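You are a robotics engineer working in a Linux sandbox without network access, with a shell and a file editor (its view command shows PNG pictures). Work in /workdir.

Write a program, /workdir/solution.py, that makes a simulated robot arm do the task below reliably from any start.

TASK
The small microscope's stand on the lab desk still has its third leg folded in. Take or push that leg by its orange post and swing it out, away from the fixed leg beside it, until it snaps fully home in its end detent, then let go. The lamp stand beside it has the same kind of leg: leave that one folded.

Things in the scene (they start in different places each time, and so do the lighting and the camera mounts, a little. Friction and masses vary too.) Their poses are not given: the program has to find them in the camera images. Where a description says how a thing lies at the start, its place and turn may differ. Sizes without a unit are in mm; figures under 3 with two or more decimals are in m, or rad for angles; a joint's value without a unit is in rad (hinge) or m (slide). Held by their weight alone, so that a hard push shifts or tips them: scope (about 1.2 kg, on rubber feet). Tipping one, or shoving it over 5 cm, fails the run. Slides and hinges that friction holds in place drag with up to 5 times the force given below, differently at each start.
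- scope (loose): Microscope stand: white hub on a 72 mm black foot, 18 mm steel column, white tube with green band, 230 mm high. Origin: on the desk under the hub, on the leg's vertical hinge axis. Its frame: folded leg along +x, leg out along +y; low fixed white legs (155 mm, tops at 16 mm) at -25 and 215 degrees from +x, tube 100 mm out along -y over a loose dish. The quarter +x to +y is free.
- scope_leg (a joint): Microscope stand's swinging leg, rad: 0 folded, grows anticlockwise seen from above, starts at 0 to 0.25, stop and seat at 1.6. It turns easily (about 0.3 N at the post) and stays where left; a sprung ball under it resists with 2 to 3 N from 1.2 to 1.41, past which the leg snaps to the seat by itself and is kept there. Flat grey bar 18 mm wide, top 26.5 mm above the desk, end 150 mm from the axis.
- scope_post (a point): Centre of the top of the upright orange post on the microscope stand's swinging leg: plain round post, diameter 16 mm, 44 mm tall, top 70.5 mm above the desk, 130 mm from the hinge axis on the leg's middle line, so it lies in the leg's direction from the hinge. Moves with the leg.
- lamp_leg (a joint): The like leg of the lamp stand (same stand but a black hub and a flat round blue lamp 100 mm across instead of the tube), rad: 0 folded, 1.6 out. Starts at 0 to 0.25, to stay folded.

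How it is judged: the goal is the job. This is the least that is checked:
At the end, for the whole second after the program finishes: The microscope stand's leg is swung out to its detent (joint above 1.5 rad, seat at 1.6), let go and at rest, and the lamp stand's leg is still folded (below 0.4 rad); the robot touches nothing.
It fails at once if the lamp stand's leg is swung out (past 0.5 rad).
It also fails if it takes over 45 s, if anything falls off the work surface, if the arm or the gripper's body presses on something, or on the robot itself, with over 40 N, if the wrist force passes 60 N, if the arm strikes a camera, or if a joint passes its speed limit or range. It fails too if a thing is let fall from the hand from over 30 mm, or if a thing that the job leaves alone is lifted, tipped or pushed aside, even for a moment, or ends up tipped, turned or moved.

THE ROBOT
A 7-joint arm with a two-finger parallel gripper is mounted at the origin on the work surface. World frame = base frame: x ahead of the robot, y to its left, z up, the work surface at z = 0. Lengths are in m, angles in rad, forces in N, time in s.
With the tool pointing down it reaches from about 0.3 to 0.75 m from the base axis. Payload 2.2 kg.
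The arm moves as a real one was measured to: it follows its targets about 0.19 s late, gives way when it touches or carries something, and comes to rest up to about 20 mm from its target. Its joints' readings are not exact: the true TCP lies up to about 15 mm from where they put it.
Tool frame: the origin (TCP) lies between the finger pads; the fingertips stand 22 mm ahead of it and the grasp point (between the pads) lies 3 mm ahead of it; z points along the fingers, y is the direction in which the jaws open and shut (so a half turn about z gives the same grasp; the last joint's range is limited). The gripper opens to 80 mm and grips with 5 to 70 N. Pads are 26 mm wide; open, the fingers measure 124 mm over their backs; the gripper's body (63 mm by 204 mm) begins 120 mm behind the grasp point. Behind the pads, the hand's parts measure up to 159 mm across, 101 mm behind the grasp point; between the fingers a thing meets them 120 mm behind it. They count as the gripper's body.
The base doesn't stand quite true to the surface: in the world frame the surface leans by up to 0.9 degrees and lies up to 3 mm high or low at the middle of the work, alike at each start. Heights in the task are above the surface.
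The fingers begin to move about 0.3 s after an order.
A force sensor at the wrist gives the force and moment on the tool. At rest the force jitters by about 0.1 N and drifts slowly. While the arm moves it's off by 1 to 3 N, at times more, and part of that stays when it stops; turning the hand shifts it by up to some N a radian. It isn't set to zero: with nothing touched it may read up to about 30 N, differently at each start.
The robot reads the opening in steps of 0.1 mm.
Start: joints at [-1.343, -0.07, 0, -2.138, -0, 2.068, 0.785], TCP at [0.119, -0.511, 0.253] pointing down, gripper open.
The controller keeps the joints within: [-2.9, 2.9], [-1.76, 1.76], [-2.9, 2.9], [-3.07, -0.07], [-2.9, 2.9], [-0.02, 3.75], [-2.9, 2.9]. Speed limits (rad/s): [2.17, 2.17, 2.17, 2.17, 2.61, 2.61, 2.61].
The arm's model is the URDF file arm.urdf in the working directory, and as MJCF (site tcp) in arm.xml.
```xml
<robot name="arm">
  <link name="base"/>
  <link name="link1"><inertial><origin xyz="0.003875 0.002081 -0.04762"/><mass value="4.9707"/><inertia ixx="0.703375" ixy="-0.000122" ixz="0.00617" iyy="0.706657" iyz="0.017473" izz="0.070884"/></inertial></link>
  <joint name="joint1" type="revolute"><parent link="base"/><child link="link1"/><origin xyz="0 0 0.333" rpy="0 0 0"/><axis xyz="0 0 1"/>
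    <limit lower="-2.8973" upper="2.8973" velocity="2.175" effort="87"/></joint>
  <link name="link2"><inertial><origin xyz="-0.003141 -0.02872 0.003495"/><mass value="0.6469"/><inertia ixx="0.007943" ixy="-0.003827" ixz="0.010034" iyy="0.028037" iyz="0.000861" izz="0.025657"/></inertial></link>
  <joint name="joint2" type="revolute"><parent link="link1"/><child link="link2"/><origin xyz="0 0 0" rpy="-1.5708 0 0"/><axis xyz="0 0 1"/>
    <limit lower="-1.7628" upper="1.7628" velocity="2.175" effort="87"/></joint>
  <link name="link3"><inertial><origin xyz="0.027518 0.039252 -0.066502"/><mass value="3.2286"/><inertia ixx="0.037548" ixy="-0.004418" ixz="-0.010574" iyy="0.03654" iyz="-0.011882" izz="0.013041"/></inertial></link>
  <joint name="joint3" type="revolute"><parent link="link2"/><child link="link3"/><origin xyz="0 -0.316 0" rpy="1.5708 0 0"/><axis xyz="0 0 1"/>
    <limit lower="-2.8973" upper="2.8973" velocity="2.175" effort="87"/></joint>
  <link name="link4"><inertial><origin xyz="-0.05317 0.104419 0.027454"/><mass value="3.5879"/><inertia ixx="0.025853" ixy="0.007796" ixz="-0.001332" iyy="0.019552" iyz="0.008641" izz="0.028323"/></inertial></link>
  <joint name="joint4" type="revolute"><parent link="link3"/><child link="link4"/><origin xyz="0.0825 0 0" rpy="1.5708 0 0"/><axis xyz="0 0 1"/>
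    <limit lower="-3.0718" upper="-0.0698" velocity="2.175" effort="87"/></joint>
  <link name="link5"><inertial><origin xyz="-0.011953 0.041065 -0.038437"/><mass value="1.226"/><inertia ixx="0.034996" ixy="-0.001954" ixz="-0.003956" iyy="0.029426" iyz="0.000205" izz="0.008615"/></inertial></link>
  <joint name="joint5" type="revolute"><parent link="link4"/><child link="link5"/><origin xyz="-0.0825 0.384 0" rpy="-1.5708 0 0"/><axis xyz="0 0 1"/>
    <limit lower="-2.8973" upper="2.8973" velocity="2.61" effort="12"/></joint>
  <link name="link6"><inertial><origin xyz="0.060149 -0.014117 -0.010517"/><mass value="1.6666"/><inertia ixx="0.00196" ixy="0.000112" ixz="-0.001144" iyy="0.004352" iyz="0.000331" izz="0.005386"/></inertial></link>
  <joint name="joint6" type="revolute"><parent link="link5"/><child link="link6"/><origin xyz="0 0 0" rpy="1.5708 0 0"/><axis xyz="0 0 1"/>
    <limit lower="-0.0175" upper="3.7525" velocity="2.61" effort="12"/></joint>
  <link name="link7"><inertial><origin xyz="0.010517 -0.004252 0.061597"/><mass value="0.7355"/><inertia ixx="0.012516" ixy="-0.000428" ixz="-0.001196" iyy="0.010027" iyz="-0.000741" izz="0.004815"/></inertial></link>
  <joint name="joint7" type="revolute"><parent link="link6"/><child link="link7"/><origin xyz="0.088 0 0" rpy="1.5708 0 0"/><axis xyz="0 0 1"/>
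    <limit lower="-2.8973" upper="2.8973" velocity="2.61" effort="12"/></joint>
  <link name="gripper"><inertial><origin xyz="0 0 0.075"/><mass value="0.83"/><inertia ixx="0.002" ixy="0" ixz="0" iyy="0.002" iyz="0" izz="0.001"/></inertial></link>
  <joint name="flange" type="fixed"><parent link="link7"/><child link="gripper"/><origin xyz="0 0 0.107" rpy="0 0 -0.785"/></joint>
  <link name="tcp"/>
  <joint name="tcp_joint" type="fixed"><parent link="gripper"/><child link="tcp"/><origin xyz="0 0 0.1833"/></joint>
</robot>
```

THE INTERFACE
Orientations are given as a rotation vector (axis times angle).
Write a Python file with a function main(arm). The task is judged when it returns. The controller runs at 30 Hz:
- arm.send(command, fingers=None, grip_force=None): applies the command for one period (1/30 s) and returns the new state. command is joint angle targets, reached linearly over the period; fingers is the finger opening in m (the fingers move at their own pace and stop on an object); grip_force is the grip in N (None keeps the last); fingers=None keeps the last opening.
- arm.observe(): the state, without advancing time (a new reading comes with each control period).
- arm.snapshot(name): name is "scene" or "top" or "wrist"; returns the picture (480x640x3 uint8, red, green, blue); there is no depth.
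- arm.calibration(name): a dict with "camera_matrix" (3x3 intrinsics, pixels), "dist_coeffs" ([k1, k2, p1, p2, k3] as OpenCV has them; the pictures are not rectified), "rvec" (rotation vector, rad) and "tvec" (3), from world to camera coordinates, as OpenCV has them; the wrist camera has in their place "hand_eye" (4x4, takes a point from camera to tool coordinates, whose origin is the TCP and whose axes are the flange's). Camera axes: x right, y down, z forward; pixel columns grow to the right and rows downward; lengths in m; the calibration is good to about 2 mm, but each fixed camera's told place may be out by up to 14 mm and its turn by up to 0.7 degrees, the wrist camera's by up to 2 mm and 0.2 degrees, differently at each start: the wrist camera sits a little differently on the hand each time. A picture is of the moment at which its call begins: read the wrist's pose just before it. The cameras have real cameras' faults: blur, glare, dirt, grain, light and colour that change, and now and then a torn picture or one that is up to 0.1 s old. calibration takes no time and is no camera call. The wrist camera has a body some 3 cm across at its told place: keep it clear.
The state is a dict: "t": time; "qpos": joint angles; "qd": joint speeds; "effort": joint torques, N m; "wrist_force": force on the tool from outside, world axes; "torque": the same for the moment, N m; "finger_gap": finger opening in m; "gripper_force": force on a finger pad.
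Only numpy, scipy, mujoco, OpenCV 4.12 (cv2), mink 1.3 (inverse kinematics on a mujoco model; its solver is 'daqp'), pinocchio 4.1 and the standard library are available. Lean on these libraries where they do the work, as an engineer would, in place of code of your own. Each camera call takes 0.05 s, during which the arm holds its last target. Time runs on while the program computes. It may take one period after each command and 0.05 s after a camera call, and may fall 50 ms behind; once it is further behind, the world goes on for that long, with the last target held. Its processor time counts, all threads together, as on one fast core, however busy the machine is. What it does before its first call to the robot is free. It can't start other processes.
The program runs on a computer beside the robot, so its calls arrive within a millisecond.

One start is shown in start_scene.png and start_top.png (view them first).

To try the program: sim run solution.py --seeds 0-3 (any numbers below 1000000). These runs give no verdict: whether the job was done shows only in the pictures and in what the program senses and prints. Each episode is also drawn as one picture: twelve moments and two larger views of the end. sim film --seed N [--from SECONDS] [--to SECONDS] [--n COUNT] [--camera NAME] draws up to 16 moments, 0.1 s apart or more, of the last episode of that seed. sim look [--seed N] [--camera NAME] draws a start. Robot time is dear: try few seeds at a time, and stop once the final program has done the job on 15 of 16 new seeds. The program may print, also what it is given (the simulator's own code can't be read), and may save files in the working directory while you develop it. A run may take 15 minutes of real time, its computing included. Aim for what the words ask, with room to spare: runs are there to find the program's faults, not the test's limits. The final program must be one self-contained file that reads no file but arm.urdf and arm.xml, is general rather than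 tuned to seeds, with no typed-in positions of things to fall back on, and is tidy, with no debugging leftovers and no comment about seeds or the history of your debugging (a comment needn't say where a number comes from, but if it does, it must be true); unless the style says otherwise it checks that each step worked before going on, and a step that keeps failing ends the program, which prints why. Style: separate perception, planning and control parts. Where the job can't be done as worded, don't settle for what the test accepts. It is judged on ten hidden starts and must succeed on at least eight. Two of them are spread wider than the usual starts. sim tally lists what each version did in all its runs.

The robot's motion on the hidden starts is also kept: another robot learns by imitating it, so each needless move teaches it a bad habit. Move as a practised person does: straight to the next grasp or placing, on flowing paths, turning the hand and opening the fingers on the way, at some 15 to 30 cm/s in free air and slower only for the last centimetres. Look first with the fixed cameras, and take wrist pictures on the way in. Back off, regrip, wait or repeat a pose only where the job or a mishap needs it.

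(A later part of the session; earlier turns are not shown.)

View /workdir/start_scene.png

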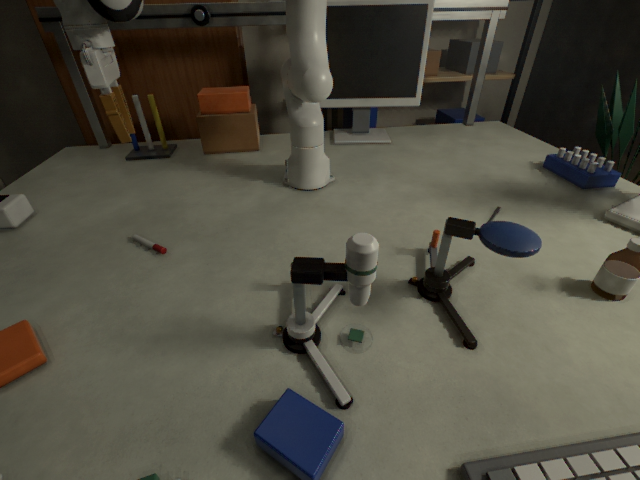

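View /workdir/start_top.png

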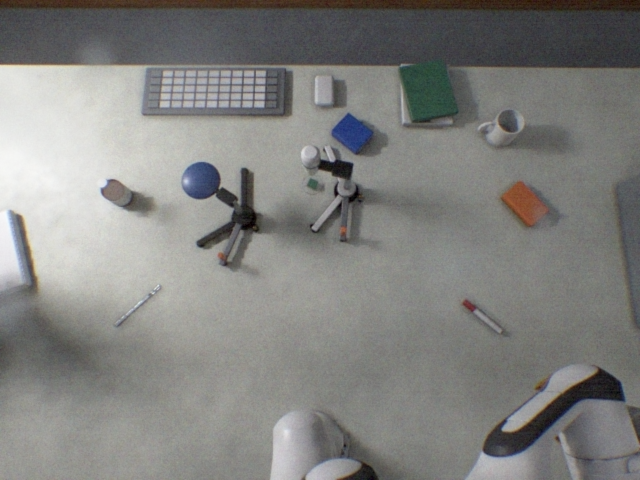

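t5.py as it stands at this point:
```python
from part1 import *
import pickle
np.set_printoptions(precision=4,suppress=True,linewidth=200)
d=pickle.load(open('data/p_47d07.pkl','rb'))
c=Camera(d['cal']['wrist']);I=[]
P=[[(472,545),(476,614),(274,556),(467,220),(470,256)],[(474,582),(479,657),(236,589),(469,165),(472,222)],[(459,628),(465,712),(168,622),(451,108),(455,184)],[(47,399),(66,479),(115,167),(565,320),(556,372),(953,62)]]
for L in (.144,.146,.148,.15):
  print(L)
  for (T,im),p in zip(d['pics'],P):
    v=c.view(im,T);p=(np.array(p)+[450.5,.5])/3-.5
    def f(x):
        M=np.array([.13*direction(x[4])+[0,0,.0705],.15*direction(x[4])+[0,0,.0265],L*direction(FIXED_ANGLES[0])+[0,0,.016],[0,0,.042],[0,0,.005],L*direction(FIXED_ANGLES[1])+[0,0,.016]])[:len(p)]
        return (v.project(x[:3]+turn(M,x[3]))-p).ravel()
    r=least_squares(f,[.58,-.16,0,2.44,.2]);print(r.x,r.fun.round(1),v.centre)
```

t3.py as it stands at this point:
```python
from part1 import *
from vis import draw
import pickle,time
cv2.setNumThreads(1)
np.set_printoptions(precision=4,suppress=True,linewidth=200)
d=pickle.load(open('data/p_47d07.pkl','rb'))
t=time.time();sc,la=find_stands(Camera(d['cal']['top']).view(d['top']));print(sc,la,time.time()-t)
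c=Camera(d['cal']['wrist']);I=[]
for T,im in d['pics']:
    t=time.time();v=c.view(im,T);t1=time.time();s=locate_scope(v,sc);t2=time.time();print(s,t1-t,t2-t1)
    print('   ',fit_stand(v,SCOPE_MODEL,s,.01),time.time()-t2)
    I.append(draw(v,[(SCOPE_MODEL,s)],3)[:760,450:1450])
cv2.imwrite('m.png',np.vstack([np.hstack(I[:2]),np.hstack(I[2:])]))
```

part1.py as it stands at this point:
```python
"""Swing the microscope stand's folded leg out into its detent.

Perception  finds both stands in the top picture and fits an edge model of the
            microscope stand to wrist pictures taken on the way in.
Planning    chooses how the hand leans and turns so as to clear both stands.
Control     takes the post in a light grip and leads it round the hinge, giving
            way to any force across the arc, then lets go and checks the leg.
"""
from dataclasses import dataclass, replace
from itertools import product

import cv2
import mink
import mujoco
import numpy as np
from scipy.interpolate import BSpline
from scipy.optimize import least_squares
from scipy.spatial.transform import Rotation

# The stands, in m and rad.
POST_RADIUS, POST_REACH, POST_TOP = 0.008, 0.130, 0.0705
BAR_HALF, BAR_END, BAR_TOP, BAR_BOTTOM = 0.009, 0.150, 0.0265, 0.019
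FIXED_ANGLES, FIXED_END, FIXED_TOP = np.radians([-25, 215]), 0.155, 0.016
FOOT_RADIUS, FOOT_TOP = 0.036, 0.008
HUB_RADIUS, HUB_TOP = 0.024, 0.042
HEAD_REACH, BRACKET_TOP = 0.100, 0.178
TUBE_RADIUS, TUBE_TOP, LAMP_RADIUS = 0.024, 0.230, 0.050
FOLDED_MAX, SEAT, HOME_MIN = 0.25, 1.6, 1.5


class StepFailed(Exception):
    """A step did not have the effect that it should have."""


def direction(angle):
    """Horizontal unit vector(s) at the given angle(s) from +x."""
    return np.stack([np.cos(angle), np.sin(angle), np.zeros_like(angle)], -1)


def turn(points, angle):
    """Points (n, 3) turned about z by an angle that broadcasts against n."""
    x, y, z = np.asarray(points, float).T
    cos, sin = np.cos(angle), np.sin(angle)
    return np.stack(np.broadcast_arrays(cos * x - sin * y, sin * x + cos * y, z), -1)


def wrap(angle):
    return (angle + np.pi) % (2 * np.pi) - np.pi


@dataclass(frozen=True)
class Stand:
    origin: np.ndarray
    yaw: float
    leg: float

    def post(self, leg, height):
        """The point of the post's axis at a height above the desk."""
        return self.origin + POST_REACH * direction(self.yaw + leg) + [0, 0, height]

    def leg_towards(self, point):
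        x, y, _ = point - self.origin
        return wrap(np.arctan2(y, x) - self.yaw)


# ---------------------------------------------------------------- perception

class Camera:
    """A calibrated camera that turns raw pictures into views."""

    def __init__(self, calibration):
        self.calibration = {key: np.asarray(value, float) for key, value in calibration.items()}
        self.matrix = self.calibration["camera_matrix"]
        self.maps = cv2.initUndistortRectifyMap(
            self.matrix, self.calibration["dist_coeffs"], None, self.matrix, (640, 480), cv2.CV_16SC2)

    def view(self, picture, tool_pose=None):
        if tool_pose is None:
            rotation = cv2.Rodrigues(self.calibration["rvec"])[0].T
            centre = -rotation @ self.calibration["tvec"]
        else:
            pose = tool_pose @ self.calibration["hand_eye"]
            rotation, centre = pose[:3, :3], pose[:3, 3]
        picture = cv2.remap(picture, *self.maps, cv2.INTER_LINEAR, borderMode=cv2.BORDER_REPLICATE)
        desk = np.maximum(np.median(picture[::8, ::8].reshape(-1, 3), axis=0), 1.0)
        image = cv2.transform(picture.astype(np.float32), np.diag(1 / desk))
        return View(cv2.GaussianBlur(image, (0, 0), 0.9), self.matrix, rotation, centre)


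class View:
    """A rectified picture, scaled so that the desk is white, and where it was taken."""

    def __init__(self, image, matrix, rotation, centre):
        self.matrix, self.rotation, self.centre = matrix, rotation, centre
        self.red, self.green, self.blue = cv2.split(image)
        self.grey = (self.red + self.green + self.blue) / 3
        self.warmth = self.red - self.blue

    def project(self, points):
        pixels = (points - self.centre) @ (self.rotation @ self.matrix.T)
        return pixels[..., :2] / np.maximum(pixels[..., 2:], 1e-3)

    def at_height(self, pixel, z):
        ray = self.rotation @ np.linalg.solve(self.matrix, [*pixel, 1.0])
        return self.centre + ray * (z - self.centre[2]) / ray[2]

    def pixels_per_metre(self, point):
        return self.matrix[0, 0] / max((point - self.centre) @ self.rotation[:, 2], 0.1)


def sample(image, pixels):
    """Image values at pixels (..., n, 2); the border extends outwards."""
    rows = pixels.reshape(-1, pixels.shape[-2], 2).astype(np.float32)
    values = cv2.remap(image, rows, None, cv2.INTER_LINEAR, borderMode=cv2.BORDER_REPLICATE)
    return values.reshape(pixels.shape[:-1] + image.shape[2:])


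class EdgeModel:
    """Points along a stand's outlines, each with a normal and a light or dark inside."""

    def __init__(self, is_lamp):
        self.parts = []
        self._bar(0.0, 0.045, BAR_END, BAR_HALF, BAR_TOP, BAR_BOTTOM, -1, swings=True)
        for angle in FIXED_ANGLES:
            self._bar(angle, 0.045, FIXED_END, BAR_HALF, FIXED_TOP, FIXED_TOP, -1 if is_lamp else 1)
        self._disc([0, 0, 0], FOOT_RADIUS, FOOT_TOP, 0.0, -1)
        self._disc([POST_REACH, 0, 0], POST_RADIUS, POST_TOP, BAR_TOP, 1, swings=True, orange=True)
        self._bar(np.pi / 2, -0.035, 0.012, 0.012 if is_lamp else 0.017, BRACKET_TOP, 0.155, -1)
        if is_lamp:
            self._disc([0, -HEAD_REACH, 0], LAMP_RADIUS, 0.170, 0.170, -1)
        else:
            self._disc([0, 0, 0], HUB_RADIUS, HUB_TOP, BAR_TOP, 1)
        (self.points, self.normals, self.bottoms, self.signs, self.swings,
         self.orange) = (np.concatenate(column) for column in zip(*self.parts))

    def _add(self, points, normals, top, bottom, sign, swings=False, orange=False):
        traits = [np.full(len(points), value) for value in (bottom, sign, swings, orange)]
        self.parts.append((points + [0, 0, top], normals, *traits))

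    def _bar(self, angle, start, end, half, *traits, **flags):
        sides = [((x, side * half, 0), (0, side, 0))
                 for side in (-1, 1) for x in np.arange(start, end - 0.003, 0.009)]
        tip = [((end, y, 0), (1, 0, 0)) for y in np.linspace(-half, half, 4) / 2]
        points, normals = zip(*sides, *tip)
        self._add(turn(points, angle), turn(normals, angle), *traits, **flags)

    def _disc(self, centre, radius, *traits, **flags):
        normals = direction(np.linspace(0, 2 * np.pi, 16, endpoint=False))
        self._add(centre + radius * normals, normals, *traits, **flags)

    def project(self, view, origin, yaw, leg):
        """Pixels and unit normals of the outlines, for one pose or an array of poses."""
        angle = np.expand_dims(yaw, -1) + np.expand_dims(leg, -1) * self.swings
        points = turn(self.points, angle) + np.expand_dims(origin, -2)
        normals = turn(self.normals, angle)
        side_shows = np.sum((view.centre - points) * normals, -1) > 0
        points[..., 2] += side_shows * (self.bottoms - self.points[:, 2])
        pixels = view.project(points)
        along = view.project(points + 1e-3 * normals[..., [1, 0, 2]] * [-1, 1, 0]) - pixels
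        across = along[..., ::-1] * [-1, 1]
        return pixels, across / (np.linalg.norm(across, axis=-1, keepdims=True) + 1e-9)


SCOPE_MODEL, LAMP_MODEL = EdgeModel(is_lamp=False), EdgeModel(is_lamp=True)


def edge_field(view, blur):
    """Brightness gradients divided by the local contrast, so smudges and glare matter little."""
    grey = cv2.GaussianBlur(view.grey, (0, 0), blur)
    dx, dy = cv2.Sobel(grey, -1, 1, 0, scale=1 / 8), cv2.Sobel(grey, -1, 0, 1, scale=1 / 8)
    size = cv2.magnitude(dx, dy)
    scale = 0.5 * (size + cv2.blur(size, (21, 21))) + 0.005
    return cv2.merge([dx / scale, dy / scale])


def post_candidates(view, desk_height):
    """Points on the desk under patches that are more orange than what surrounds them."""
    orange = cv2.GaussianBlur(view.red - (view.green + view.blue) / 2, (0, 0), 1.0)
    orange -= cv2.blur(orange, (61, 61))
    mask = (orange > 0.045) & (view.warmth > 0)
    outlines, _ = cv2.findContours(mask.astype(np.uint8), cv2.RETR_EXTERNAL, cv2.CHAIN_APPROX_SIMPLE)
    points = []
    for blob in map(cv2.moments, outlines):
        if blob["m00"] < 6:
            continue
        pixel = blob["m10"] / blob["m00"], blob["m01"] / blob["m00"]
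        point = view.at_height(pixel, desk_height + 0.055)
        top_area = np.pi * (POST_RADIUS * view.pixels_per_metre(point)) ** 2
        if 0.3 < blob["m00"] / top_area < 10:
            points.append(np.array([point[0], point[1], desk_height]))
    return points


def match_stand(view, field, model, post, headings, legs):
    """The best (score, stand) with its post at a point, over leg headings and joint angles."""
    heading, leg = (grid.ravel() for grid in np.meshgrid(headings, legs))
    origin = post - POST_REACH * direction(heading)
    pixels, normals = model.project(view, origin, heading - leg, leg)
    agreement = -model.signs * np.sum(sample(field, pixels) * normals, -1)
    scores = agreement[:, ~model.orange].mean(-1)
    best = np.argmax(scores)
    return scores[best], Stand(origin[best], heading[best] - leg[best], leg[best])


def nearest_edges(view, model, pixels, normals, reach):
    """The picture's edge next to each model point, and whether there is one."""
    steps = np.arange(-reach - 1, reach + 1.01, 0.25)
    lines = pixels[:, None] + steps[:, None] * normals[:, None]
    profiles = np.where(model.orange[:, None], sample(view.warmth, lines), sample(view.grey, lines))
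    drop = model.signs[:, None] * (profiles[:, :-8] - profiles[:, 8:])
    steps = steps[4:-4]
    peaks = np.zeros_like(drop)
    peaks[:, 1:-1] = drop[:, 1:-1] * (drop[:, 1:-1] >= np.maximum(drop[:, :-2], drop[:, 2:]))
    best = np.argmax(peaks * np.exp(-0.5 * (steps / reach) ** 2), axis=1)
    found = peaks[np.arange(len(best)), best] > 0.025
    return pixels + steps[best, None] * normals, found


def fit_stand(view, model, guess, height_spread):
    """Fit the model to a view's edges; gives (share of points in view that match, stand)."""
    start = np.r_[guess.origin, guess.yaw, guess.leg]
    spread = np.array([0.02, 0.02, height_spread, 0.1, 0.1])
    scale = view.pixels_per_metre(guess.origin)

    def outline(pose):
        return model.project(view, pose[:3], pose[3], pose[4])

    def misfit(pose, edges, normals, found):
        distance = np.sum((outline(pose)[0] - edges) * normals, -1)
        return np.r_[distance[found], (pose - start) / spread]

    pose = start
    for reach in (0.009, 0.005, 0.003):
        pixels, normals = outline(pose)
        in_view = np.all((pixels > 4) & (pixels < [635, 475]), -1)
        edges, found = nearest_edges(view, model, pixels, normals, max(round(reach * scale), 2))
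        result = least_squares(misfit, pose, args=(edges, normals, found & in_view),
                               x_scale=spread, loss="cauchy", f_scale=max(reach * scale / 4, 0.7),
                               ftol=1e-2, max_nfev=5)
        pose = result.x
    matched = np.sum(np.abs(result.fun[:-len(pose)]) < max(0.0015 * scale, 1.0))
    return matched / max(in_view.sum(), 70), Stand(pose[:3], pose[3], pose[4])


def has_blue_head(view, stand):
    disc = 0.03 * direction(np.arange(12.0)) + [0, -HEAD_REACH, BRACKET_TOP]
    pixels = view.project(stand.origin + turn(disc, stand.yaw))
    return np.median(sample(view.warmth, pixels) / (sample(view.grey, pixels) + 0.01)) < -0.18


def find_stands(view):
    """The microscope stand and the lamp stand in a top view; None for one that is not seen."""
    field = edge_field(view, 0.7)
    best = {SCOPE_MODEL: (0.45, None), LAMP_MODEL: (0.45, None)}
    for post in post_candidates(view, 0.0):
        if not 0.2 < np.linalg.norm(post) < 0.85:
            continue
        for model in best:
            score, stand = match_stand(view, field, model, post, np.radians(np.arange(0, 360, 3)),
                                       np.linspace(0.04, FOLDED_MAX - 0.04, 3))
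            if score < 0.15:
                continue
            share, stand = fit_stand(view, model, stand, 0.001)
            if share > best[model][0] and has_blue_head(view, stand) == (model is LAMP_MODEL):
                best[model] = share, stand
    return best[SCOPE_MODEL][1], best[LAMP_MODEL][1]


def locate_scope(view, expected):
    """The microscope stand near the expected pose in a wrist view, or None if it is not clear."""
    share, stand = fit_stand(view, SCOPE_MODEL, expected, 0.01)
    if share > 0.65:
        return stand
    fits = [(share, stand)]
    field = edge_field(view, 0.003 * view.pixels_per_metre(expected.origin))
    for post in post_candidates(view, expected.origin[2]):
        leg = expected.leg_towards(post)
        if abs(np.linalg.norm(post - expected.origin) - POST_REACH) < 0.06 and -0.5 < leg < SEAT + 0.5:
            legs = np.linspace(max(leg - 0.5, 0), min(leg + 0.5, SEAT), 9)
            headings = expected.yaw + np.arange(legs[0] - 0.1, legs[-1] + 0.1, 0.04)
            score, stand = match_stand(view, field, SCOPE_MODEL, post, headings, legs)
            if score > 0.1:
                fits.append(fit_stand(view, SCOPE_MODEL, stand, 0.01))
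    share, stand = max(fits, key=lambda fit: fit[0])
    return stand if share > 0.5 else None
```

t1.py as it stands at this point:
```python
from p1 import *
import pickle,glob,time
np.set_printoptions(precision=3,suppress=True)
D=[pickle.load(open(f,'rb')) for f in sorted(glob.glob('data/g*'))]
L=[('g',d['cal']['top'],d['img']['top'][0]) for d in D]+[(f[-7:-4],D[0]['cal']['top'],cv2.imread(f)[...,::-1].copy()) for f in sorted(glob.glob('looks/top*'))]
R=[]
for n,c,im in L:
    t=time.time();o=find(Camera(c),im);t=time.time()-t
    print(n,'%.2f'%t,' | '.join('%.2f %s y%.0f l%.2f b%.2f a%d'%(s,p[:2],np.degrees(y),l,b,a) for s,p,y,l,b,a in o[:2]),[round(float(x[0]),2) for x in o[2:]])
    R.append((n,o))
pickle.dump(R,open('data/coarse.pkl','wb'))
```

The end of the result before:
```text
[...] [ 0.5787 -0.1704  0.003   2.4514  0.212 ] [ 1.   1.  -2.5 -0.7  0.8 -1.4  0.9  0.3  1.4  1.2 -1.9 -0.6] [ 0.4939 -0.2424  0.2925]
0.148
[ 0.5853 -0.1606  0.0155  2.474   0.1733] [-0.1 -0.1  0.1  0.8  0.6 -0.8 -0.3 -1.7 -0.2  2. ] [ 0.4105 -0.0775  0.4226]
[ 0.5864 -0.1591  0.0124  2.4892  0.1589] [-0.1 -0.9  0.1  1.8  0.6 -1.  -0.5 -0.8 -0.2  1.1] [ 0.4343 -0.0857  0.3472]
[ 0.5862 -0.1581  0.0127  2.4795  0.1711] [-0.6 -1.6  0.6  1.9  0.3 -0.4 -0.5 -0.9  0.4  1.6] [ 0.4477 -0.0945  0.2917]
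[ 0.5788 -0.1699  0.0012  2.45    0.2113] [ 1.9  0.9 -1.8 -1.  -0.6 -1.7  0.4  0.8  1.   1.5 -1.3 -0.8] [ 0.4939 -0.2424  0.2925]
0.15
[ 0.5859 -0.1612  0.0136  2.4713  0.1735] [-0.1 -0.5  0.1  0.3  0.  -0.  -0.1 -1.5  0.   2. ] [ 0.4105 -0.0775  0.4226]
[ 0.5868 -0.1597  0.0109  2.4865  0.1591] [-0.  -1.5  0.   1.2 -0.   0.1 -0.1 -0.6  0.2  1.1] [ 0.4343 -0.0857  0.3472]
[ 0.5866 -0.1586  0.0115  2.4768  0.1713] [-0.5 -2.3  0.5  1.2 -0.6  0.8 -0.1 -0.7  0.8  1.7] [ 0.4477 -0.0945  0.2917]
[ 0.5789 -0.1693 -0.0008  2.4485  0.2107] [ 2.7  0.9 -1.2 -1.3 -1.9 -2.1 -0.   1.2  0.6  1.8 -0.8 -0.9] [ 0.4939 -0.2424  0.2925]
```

```bash
cd /workdir; sed -i '/^for L in/,$d' t5.py; cat >> t5.py <<'E'
V=[c.view(im,T) for T,im in d['pics']]
def res(v,p,x,tilt,L=.15,H=.042):
    p=(np.array(p)+[450.5,.5])/3-.5
    M=np.array([.13*direction(x[4])+[0,0,.0705],.15*direction(x[4])+[0,0,.0265],L*direction(FIXED_ANGLES[0])+[0,0,.016],[0,0,H],[0,0,.005],L*direction(FIXED_ANGLES[1])+[0,0,.016]])[:len(p)]
    return (v.project(x[:3]+Rotation.from_rotvec([*tilt,0]).apply(turn(M,x[3])))-p).ravel()
for v,p in zip(V,P):
    r=least_squares(lambda x:res(v,p,x[:5],x[5:]),[.58,-.16,0,2.44,.2,0,0]);print(r.x,r.fun.round(1))
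r=least_squares(lambda x:np.concatenate([res(v,p,np.r_[x[4*i:4*i+4],x[16]],x[17:19],x[19],x[20]) for i,(v,p) in enumerate(zip(V,P))]),[.58,-.16,0,2.44]*4+[.2,0,0,.15,.042])
print(r.x[:16].reshape(4,4),r.x[16:],r.fun.round(1))
E
python3 t5.py
```

```text
[ 0.5876 -0.1616  0.0121  2.4696  0.1751 -0.0077 -0.0281] [ 0.   0.6 -0.   0.   0.4 -0.6 -0.2 -1.3 -0.3  1.3]
[ 0.5884 -0.16    0.01    2.4846  0.161  -0.0074 -0.0284] [ 0.2 -0.1 -0.1  0.8  0.4 -0.6 -0.2 -0.3 -0.2  0.3]
[ 0.5886 -0.1587  0.0108  2.4756  0.1702 -0.0018 -0.045 ] [ 0.1  0.  -0.1  0.2  0.2 -0.2 -0.1 -0.2 -0.1  0.2]
[ 0.5785 -0.1698  0.0006  2.4414  0.227  -0.0422  0.0077] [ 1.3 -0.1 -1.1  0.1  0.2 -0.4 -1.  -0.7  0.6  1.7  0.  -0.5]
[[ 0.5871 -0.1621  0.0118  2.4583]
 [ 0.5879 -0.1603  0.0092  2.4646]
 [ 0.5873 -0.1592  0.0109  2.4618]
 [ 0.5783 -0.1702 -0.0001  2.4486]] [ 0.1937 -0.0291 -0.0113  0.1501  0.0422] [-0.2  0.4  0.8  0.1 -0.1 -0.9 -0.6 -1.2  0.1  1.6  0.4 -0.2  1.5  0.8 -1.2 -1.7 -0.9  0.1  0.1  0.9 -0.6 -0.7  1.6  0.7 -0.7 -0.7 -0.9 -0.2  0.9  1.1  1.3 -0.8 -0.8 -2.4 -0.4  1.6 -1.2  1.4  0.6
  2.7  0.4 -2.2]
```

```bash
cd /workdir; python3 - <<'E'
s=open('part1.py').read()
s=s.replace("np.radians([-25, 215]), 0.155,","np.radians([-25, 215]), 0.150,").replace("0.024, 0.042","0.026, 0.042").replace("0.036, 0.008","0.036, 0.006")
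s=s.replace("from dataclasses","from copy import copy\nfrom dataclasses")
s=s.replace('''    def pixels_per_metre(''','''    def tilted(self, tilt, pivot):
        """This view with the camera swung about a point by small angles about x and y."""
        rotation = cv2.Rodrigues(np.r_[tilt, 0.0])[0]
        view = copy(self)
        view.rotation, view.centre = rotation @ self.rotation, pivot + rotation @ (self.centre - pivot)
        return view

    def pixels_per_metre(''')
a=s.index("def fit_stand");b=s.index("def has_blue")
s=s[:a]+'''def fit_stand(view, model, guess, spread):
    """Fit the model to a view's edges; gives (share of the points in view that match, stand).

    The unknowns are x, y, z, yaw, leg angle and two angles of camera tilt, and
    spread says how far each may be out. The tilt is taken about the post, which
    so keeps its true place relative to the hand.
    """
    start = np.r_[guess.origin, guess.yaw, guess.leg, 0.0, 0.0]
    pivot = guess.post(guess.leg, POST_TOP)
    scale = view.pixels_per_metre(guess.origin)

    def outline(pose):
        return model.project(view.tilted(pose[5:], pivot), pose[:3], pose[3], pose[4])

    def misfit(pose, edges, normals, found):
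        distance = np.sum((outline(pose)[0] - edges) * normals, -1)
        return np.r_[distance[found], (pose - start) / spread]

    pose = start
    for reach in (0.009, 0.005, 0.003):
        pixels, normals = outline(pose)
        in_view = np.all((pixels > 4) & (pixels < [635, 475]), -1)
        edges, found = nearest_edges(view, model, pixels, normals, max(round(reach * scale), 2))
        result = least_squares(misfit, pose, args=(edges, normals, found & in_view),
                               x_scale=spread, loss="soft_l1", f_scale=max(reach * scale / 5, 0.5),
                               ftol=1e-2, max_nfev=4)
        pose = result.x
    matched = np.sum(np.abs(result.fun[:-len(pose)]) < max(0.0018 * scale, 1.0))
    return matched / max(in_view.sum(), 70), Stand(pose[:3], pose[3], pose[4])


'''+s[b:]
s=s.replace("stand, 0.001)","stand, TOP_SPREAD)").replace(", 0.01)\n    if share",", WRIST_SPREAD)\n    if share").replace("stand, 0.01))","stand, WRIST_SPREAD))")
s=s.replace("perception\n\nclass Camera","""perception

TOP_SPREAD = np.array([0.02, 0.02, 0.001, 0.1, 0.1, 0.001, 0.001])
WRIST_SPREAD = np.array([0.02, 0.02, 0.015, 0.1, 0.1, 0.015, 0.015])


class Camera""")
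open('part1.py','w').write(s)
E
sed -i 's/s,.01)/s,WRIST_SPREAD)/' t3.py; python3 t3.py
cat > t6.py <<'E'
from part1 import *
import part1
import pickle,glob,time
cv2.setNumThreads(1)
np.set_printoptions(precision=2,suppress=True)
D=[pickle.load(open(f,'rb')) for f in sorted(glob.glob('data/g*'))]
L=[('g',d['cal']['top'],d['img']['top'][0]) for d in D]+[(f[-7:-4],D[0]['cal']['top'],cv2.imread(f)[...,::-1].copy()) for f in sorted(glob.glob('looks/top*'))]
for n,c,im in L:
    view=Camera(c).view(im);field=edge_field(view,.7);o=[]
    C=[p for p in post_candidates(view,0) if .2<np.linalg.norm(p)<.85]
    for post in C:
        for m in (SCOPE_MODEL,LAMP_MODEL):
            sc,s=match_stand(view,field,m,post,np.radians(np.arange(0,360,3)),np.linspace(.04,.21,3))
            sh,s=fit_stand(view,m,s,TOP_SPREAD)
            s2=match_stand(view,field,m,s.post(s.leg,0),[s.yaw+s.leg],[s.leg])[0]
            if has_blue_head(view,s)==(m is LAMP_MODEL): o.append((s2,sc,sh,'SL'[m is LAMP_MODEL],s.leg))
    print(n,len(C),' | '.join('%.2f %.2f %.2f %s l%.2f'%x for x in sorted(o)[::-1][:3]))
E
python3 t6.py
```

View /workdir/m.png

```text
Stand(origin=array([ 0.5659, -0.1443, -0.0001]), yaw=np.float64(2.4344920823133283), leg=np.float64(0.20058275549157428)) Stand(origin=array([ 0.5114,  0.3468, -0.0001]), yaw=np.float64(2.18912991608317), leg=np.float64(0.07078145911552572)) 0.4767298698425293
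Stand(origin=array([ 0.5873, -0.1608,  0.0055]), yaw=np.float64(2.4561382655700235), leg=np.float64(0.19566510407972623)) 0.006070852279663086 0.05601143836975098
    (np.float64(0.7580645161290323), Stand(origin=array([ 0.5873, -0.1608,  0.0046]), yaw=np.float64(2.4538608322546165), leg=np.float64(0.19785504926959813))) 0.01276397705078125
Stand(origin=array([ 0.5905, -0.1602,  0.0062]), yaw=np.float64(2.4593315502269943), leg=np.float64(0.19413730595595163)) 0.009038686752319336 0.03681206703186035
    (np.float64(0.7363636363636363), Stand(origin=array([ 0.5864, -0.1585,  0.0043]), yaw=np.float64(2.4566392945606346), leg=np.float64(0.19628271063899483))) 0.01305699348449707
Stand(origin=array([ 0.5859, -0.1576,  0.0037]), yaw=np.float64(2.4526882423685454), leg=np.float64(0.19843648889349808)) 0.012550115585327148 0.03569221496582031
    (np.float64(0.7378640776699029), Stand(origin=array([ 0.5857, -0.1577,  0.0037]), yaw=np.float64(2.464530120047632), leg=np.float64(0.1857967009413864))) 0.014652013778686523
Stand(origin=array([ 0.5788, -0.1677, -0.0022]), yaw=np.float64(2.4405805470570483), leg=np.float64(0.2151888265796328)) 0.003993988037109375 0.04172921180725098
    (np.float64(0.7647058823529411), Stand(origin=array([ 0.579 , -0.1677, -0.0018]), yaw=np.float64(2.442088432588314), leg=np.float64(0.2134002090902161))) 0.014377355575561523
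g 12 1.03 0.96 0.66 L l0.07 | 0.68 0.58 0.67 S l0.20 | 0.34 0.22 0.23 S l0.00
g 21 1.02 0.97 0.73 L l0.11 | 0.85 0.72 0.77 S l0.18 | 0.43 0.39 0.34 L l0.14
g 16 0.93 0.84 0.76 L l0.18 | 0.91 0.85 0.72 S l0.01 | 0.37 0.18 0.22 S l0.05
g 15 0.86 0.84 0.66 L l0.02 | 0.62 0.52 0.54 S l0.08 | 0.31 0.21 0.27 S l0.22
g 21 0.94 0.90 0.71 L l0.20 | 0.78 0.62 0.73 S l0.05 | 0.43 0.42 0.32 S l0.08
100 15 0.99 0.98 0.64 L l0.15 | 0.97 0.76 0.77 S l0.15 | 0.34 0.33 0.27 L l0.14
101 11 0.96 0.88 0.60 L l0.24 | 0.81 0.70 0.66 S l0.00 | 0.33 0.21 0.20 S l0.08
102 17 0.95 0.90 0.68 L l0.22 | 0.69 0.64 0.64 S l0.14 | 0.29 0.21 0.17 S l0.09
103 12 0.45 0.38 0.47 S l0.00 | 0.23 0.26 0.20 S l0.04 | 0.23 0.21 0.15 S l0.25
104 21 0.90 0.89 0.64 L l0.05 | 0.82 0.72 0.71 S l0.22 | 0.39 0.33 0.23 L l0.14
105 15 0.97 0.90 0.68 L l0.07 | 0.54 0.43 0.57 S l0.07 | 0.34 0.30 0.26 L l0.10
106 15 0.89 0.92 0.63 L l0.08 | 0.78 0.74 0.67 S l0.06 | 0.32 0.33 0.21 S l0.05
107 18 0.94 0.85 0.75 S l0.06 | 0.89 0.82 0.69 L l0.18 | 0.33 0.30 0.18 S l0.06
108 11 0.87 0.82 0.58 L l0.24 | 0.72 0.69 0.67 S l0.04 | 0.39 0.35 0.25 L l0.14
109 16 0.98 0.99 0.66 L l0.19 | 0.71 0.57 0.62 S l0.06 | 0.31 0.29 0.27 L l0.22
110 9 0.97 1.00 0.65 L l0.12 | 0.71 0.53 0.66 S l0.16 | 0.41 0.34 0.31 L l-0.11
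111 20 0.90 0.73 0.84 S l0.13 | 0.89 0.87 0.62 L l0.10 | 0.34 0.36 0.23 L l0.08
112 26 0.99 0.92 0.69 L l0.24 | 0.85 0.51 0.64 S l0.32 | 0.43 0.34 0.33 S l0.05
113 21 1.01 0.96 0.69 L l0.07 | 0.83 0.73 0.71 S l0.04 | 0.35 0.28 0.27 S l-0.01
114 16 0.89 0.86 0.59 L l0.12 | 0.85 0.74 0.73 S l0.06 | 0.23 0.24 0.25 S l0.04
115 18 0.98 0.84 0.62 L l0.13 | 0.72 0.70 0.66 S l0.04 | 0.31 0.18 0.22 S l0.05
116 11 0.84 0.79 0.53 L l0.04 | 0.73 0.40 0.66 S l0.28 | 0.25 0.21 0.12 S l0.01
117 19 0.96 0.93 0.67 L l0.22 | 0.76 0.70 0.68 S l0.22 | 0.38 0.27 0.38 S l0.06
118 17 0.92 0.83 0.66 L l0.13 | 0.69 0.57 0.64 S l0.11 | 0.44 0.33 0.25 L l-0.06
119 15 1.03 0.96 0.60 L l0.17 | 0.82 0.81 0.73 S l0.19 | 0.35 0.28 0.23 L l0.21
120 22 0.86 0.80 0.64 L l0.16 | 0.60 0.57 0.65 S l0.05 | 0.41 0.41 0.32 L l0.06
121 20 0.99 0.97 0.78 L l0.20 | 0.83 0.78 0.71 S l0.11 | 0.34 0.33 0.25 L l0.10
122 20 1.04 1.03 0.75 L l0.21 | 0.70 0.67 0.68 S l0.04 | 0.28 0.27 0.28 L l0.14
123 23 1.01 0.93 0.77 L l0.19 | 0.72 0.64 0.67 S l0.07 | 0.32 0.19 0.19 S l-0.01
124 15 0.95 0.89 0.66 L l0.20 | 0.76 0.52 0.66 S l0.09 | 0.32 0.30 0.26 L l0.22
125 12 0.83 0.77 0.73 S l0.22 | 0.70 0.66 0.60 L l0.08 | 0.33 0.26 0.21 S l0.07
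126 20 0.98 0.98 0.68 L l0.05 | 0.61 0.59 0.57 S l0.13 | 0.28 0.24 0.14 S l0.02
127 17 0.93 0.88 0.66 L l0.21 | 0.77 0.71 0.67 S l0.13 | 0.47 0.42 0.29 L l0.10
128 19 0.93 0.90 0.61 L l0.06 | 0.80 0.68 0.66 S l0.19 | 0.39 0.30 0.20 S l0.02
129 18 1.03 1.01 0.79 L l0.23 | 0.71 0.57 0.70 S l0.16 | 0.42 0.28 0.30 S l-0.02
130 15 1.01 0.97 0.70 L l0.22 | 0.76 0.67 0.64 S l0.04 | 0.27 0.26 0.29 S l0.10
131 15 1.01 1.00 0.75 L l0.14 | 0.71 0.61 0.65 S l0.05 | 0.40 0.36 0.27 L l0.11
132 11 0.82 0.84 0.62 L l0.17 | 0.77 0.64 0.67 S l0.24 | 0.44 0.32 0.28 L l0.31
133 20 0.95 0.90 0.66 L l0.05 | 0.70 0.64 0.64 S l0.16 | 0.36 0.34 0.24 L l0.08
134 23 0.89 0.86 0.61 L l0.20 | 0.84 0.67 0.77 S l0.09 | 0.33 0.34 0.29 L l0.22
135 13 1.01 0.99 0.70 L l0.05 | 0.87 0.73 0.74 S l0.24 | 0.42 0.36 0.26 L l0.16
136 21 0.82 0.79 0.57 L l0.16 | 0.77 0.61 0.66 S l0.15 | 0.42 0.37 0.27 L l0.10
137 15 0.95 0.92 0.60 L l0.06 | 0.86 0.84 0.67 S l0.16 | 0.34 0.30 0.29 L l0.14
138 26 0.99 0.95 0.70 L l0.14 | 0.84 0.76 0.73 S l0.09 | 0.37 0.26 0.30 S l0.25
139 17 0.92 0.92 0.66 L l0.06 | 0.89 0.59 0.77 S l0.26 | 0.34 0.35 0.28 L l0.14
140 11 0.87 0.84 0.50 L l0.16 | 0.24 0.24 0.23 S l0.12 | 0.21 0.21 0.16 S l0.15
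141 14 1.03 0.93 0.64 L l0.16 | 0.71 0.69 0.57 S l0.20 | 0.34 0.28 0.25 L l0.00
142 11 1.00 0.98 0.61 L l0.22 | 0.82 0.70 0.68 S l0.18 | 0.26 0.18 0.32 S l0.05
143 15 1.08 1.04 0.68 L l0.20 | 0.58 0.45 0.41 S l0.31 | 0.41 0.40 0.29 L l0.15
144 18 0.89 0.83 0.57 L l0.22 | 0.72 0.68 0.62 S l0.03 | 0.27 0.21 0.14 S l0.24
145 16 0.82 0.75 0.63 L l-0.00 | 0.63 0.59 0.57 S l0.16 | 0.28 0.23 0.23 S l0.01
146 18 0.95 0.94 0.79 S l0.13 | 0.93 0.85 0.68 L l0.19 | 0.47 0.21 0.39 S l0.28
147 18 0.90 0.76 0.69 L l0.02 | 0.67 0.53 0.63 S l0.01 | 0.36 0.34 0.25 L l0.28
148 14 1.00 1.01 0.75 L l0.10 | 0.82 0.65 0.77 S l0.08 | 0.29 0.20 0.19 S l-0.09
149 16 0.90 0.84 0.64 L l0.03 | 0.84 0.78 0.77 S l0.20 | 0.28 0.20 0.23 S l0.03
150 15 0.89 0.80 0.64 L l0.09 | 0.71 0.64 0.68 S l0.21 | 0.38 0.36 0.30 L l0.13
151 17 0.97 0.97 0.62 L l0.08 | 0.86 0.70 0.70 S l0.09 | 0.37 0.25 0.29 L l0.09
152 21 1.03 0.99 0.67 L l0.06 | 0.75 0.63 0.64 S l0.22 | 0.36 0.30 0.38 L l-0.12
153 16 0.89 0.84 0.65 L l0.11 | 0.74 0.67 0.67 S l0.23 | 0.33 0.35 0.27 L l0.10
154 14 0.91 0.84 0.69 L l-0.00 | 0.90 0.81 0.72 S l0.12 | 0.38 0.24 0.30 S l0.23
155 20 0.94 0.87 0.58 L l0.11 | 0.75 0.70 0.69 S l0.07 | 0.43 0.37 0.29 L l0.11
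156 12 0.97 0.91 0.68 L l0.06 | 0.77 0.78 0.72 S l0.21 | 0.30 0.26 0.22 L l0.01
157 12 1.13 1.06 0.68 L l0.24 | 0.84 0.84 0.75 S l0.21 | 0.28 0.31 0.17 S l0.23
158 12 0.83 0.84 0.62 L l0.22 | 0.73 0.60 0.66 S l0.01 | 0.29 0.22 0.19 S l0.05
159 14 1.00 0.89 0.73 L l0.11 | 0.82 0.82 0.68 S l0.11 | 0.36 0.38 0.27 L l0.16
160 17 1.11 1.05 0.67 L l0.14 | 0.86 0.84 0.75 S l0.12 | 0.27 0.20 0.27 L l-0.05
161 20 1.11 1.07 0.74 L l0.07 | 0.77 0.76 0.68 S l0.14 | 0.32 0.23 0.23 L l0.02
162 28 1.01 0.90 0.71 L l0.01 | 0.86 0.65 0.78 S l0.25 | 0.29 0.21 0.19 S l0.06
163 14 0.98 0.96 0.64 L l0.17 | 0.78 0.58 0.66 S l0.11 | 0.33 0.29 0.26 L l0.14
164 16 0.87 0.83 0.64 L l0.18 | 0.86 0.80 0.76 S l0.24 | 0.41 0.38 0.25 L l0.14
165 17 0.97 0.89 0.69 L l0.20 | 0.76 0.66 0.72 S l0.15 | 0.32 0.25 0.22 S l0.06
166 13 0.85 0.75 0.43 L l0.22 | 0.81 0.61 0.71 S l0.18 | 0.32 0.18 0.17 S l0.02
167 23 0.91 0.89 0.64 L l0.13 | 0.73 0.63 0.66 S l0.05 | 0.37 0.34 0.22 S l0.03
168 18 0.96 0.92 0.60 L l0.06 | 0.44 0.40 0.33 L l0.15 | 0.38 0.37 0.25 L l0.09
169 18 0.97 0.96 0.68 L l0.07 | 0.85 0.75 0.77 S l0.11 | 0.44 0.37 0.32 L l0.15
170 13 1.00 1.01 0.66 L l0.11 | 0.73 0.53 0.71 S l0.10 | 0.31 0.27 0.23 L l0.02
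171 15 0.84 0.84 0.59 L l0.04 | 0.76 0.61 0.70 S l0.09 | 0.35 0.30 0.27 L l0.14
172 12 0.99 0.98 0.68 L l0.20 | 0.72 0.57 0.68 S l0.08 | 0.31 0.26 0.23 L l-0.04
173 14 0.93 0.90 0.66 L l0.12 | 0.71 0.59 0.75 S l0.03 | 0.24 0.21 0.17 S l0.18
174 13 0.98 0.93 0.67 L l0.10 | 0.84 0.78 0.68 S l0.13 | 0.40 0.22 0.21 S l0.09
175 15 1.00 1.00 0.70 L l0.24 | 0.72 0.69 0.66 S l0.23 | 0.27 0.25 0.18 S l0.00
176 21 0.92 0.91 0.67 L l0.23 | 0.84 0.71 0.77 S l0.04 | 0.36 0.25 0.23 S l0.12
177 17 1.00 0.96 0.60 L l0.27 | 0.67 0.50 0.63 S l0.08 | 0.29 0.19 0.18 S l-0.04
178 18 0.98 0.75 0.62 L l0.08 | 0.83 0.67 0.75 S l0.24 | 0.31 0.31 0.26 L l0.25
179 17 0.93 0.86 0.68 L l0.23 | 0.65 0.62 0.63 S l0.09 | 0.28 0.30 0.26 S l0.04
```

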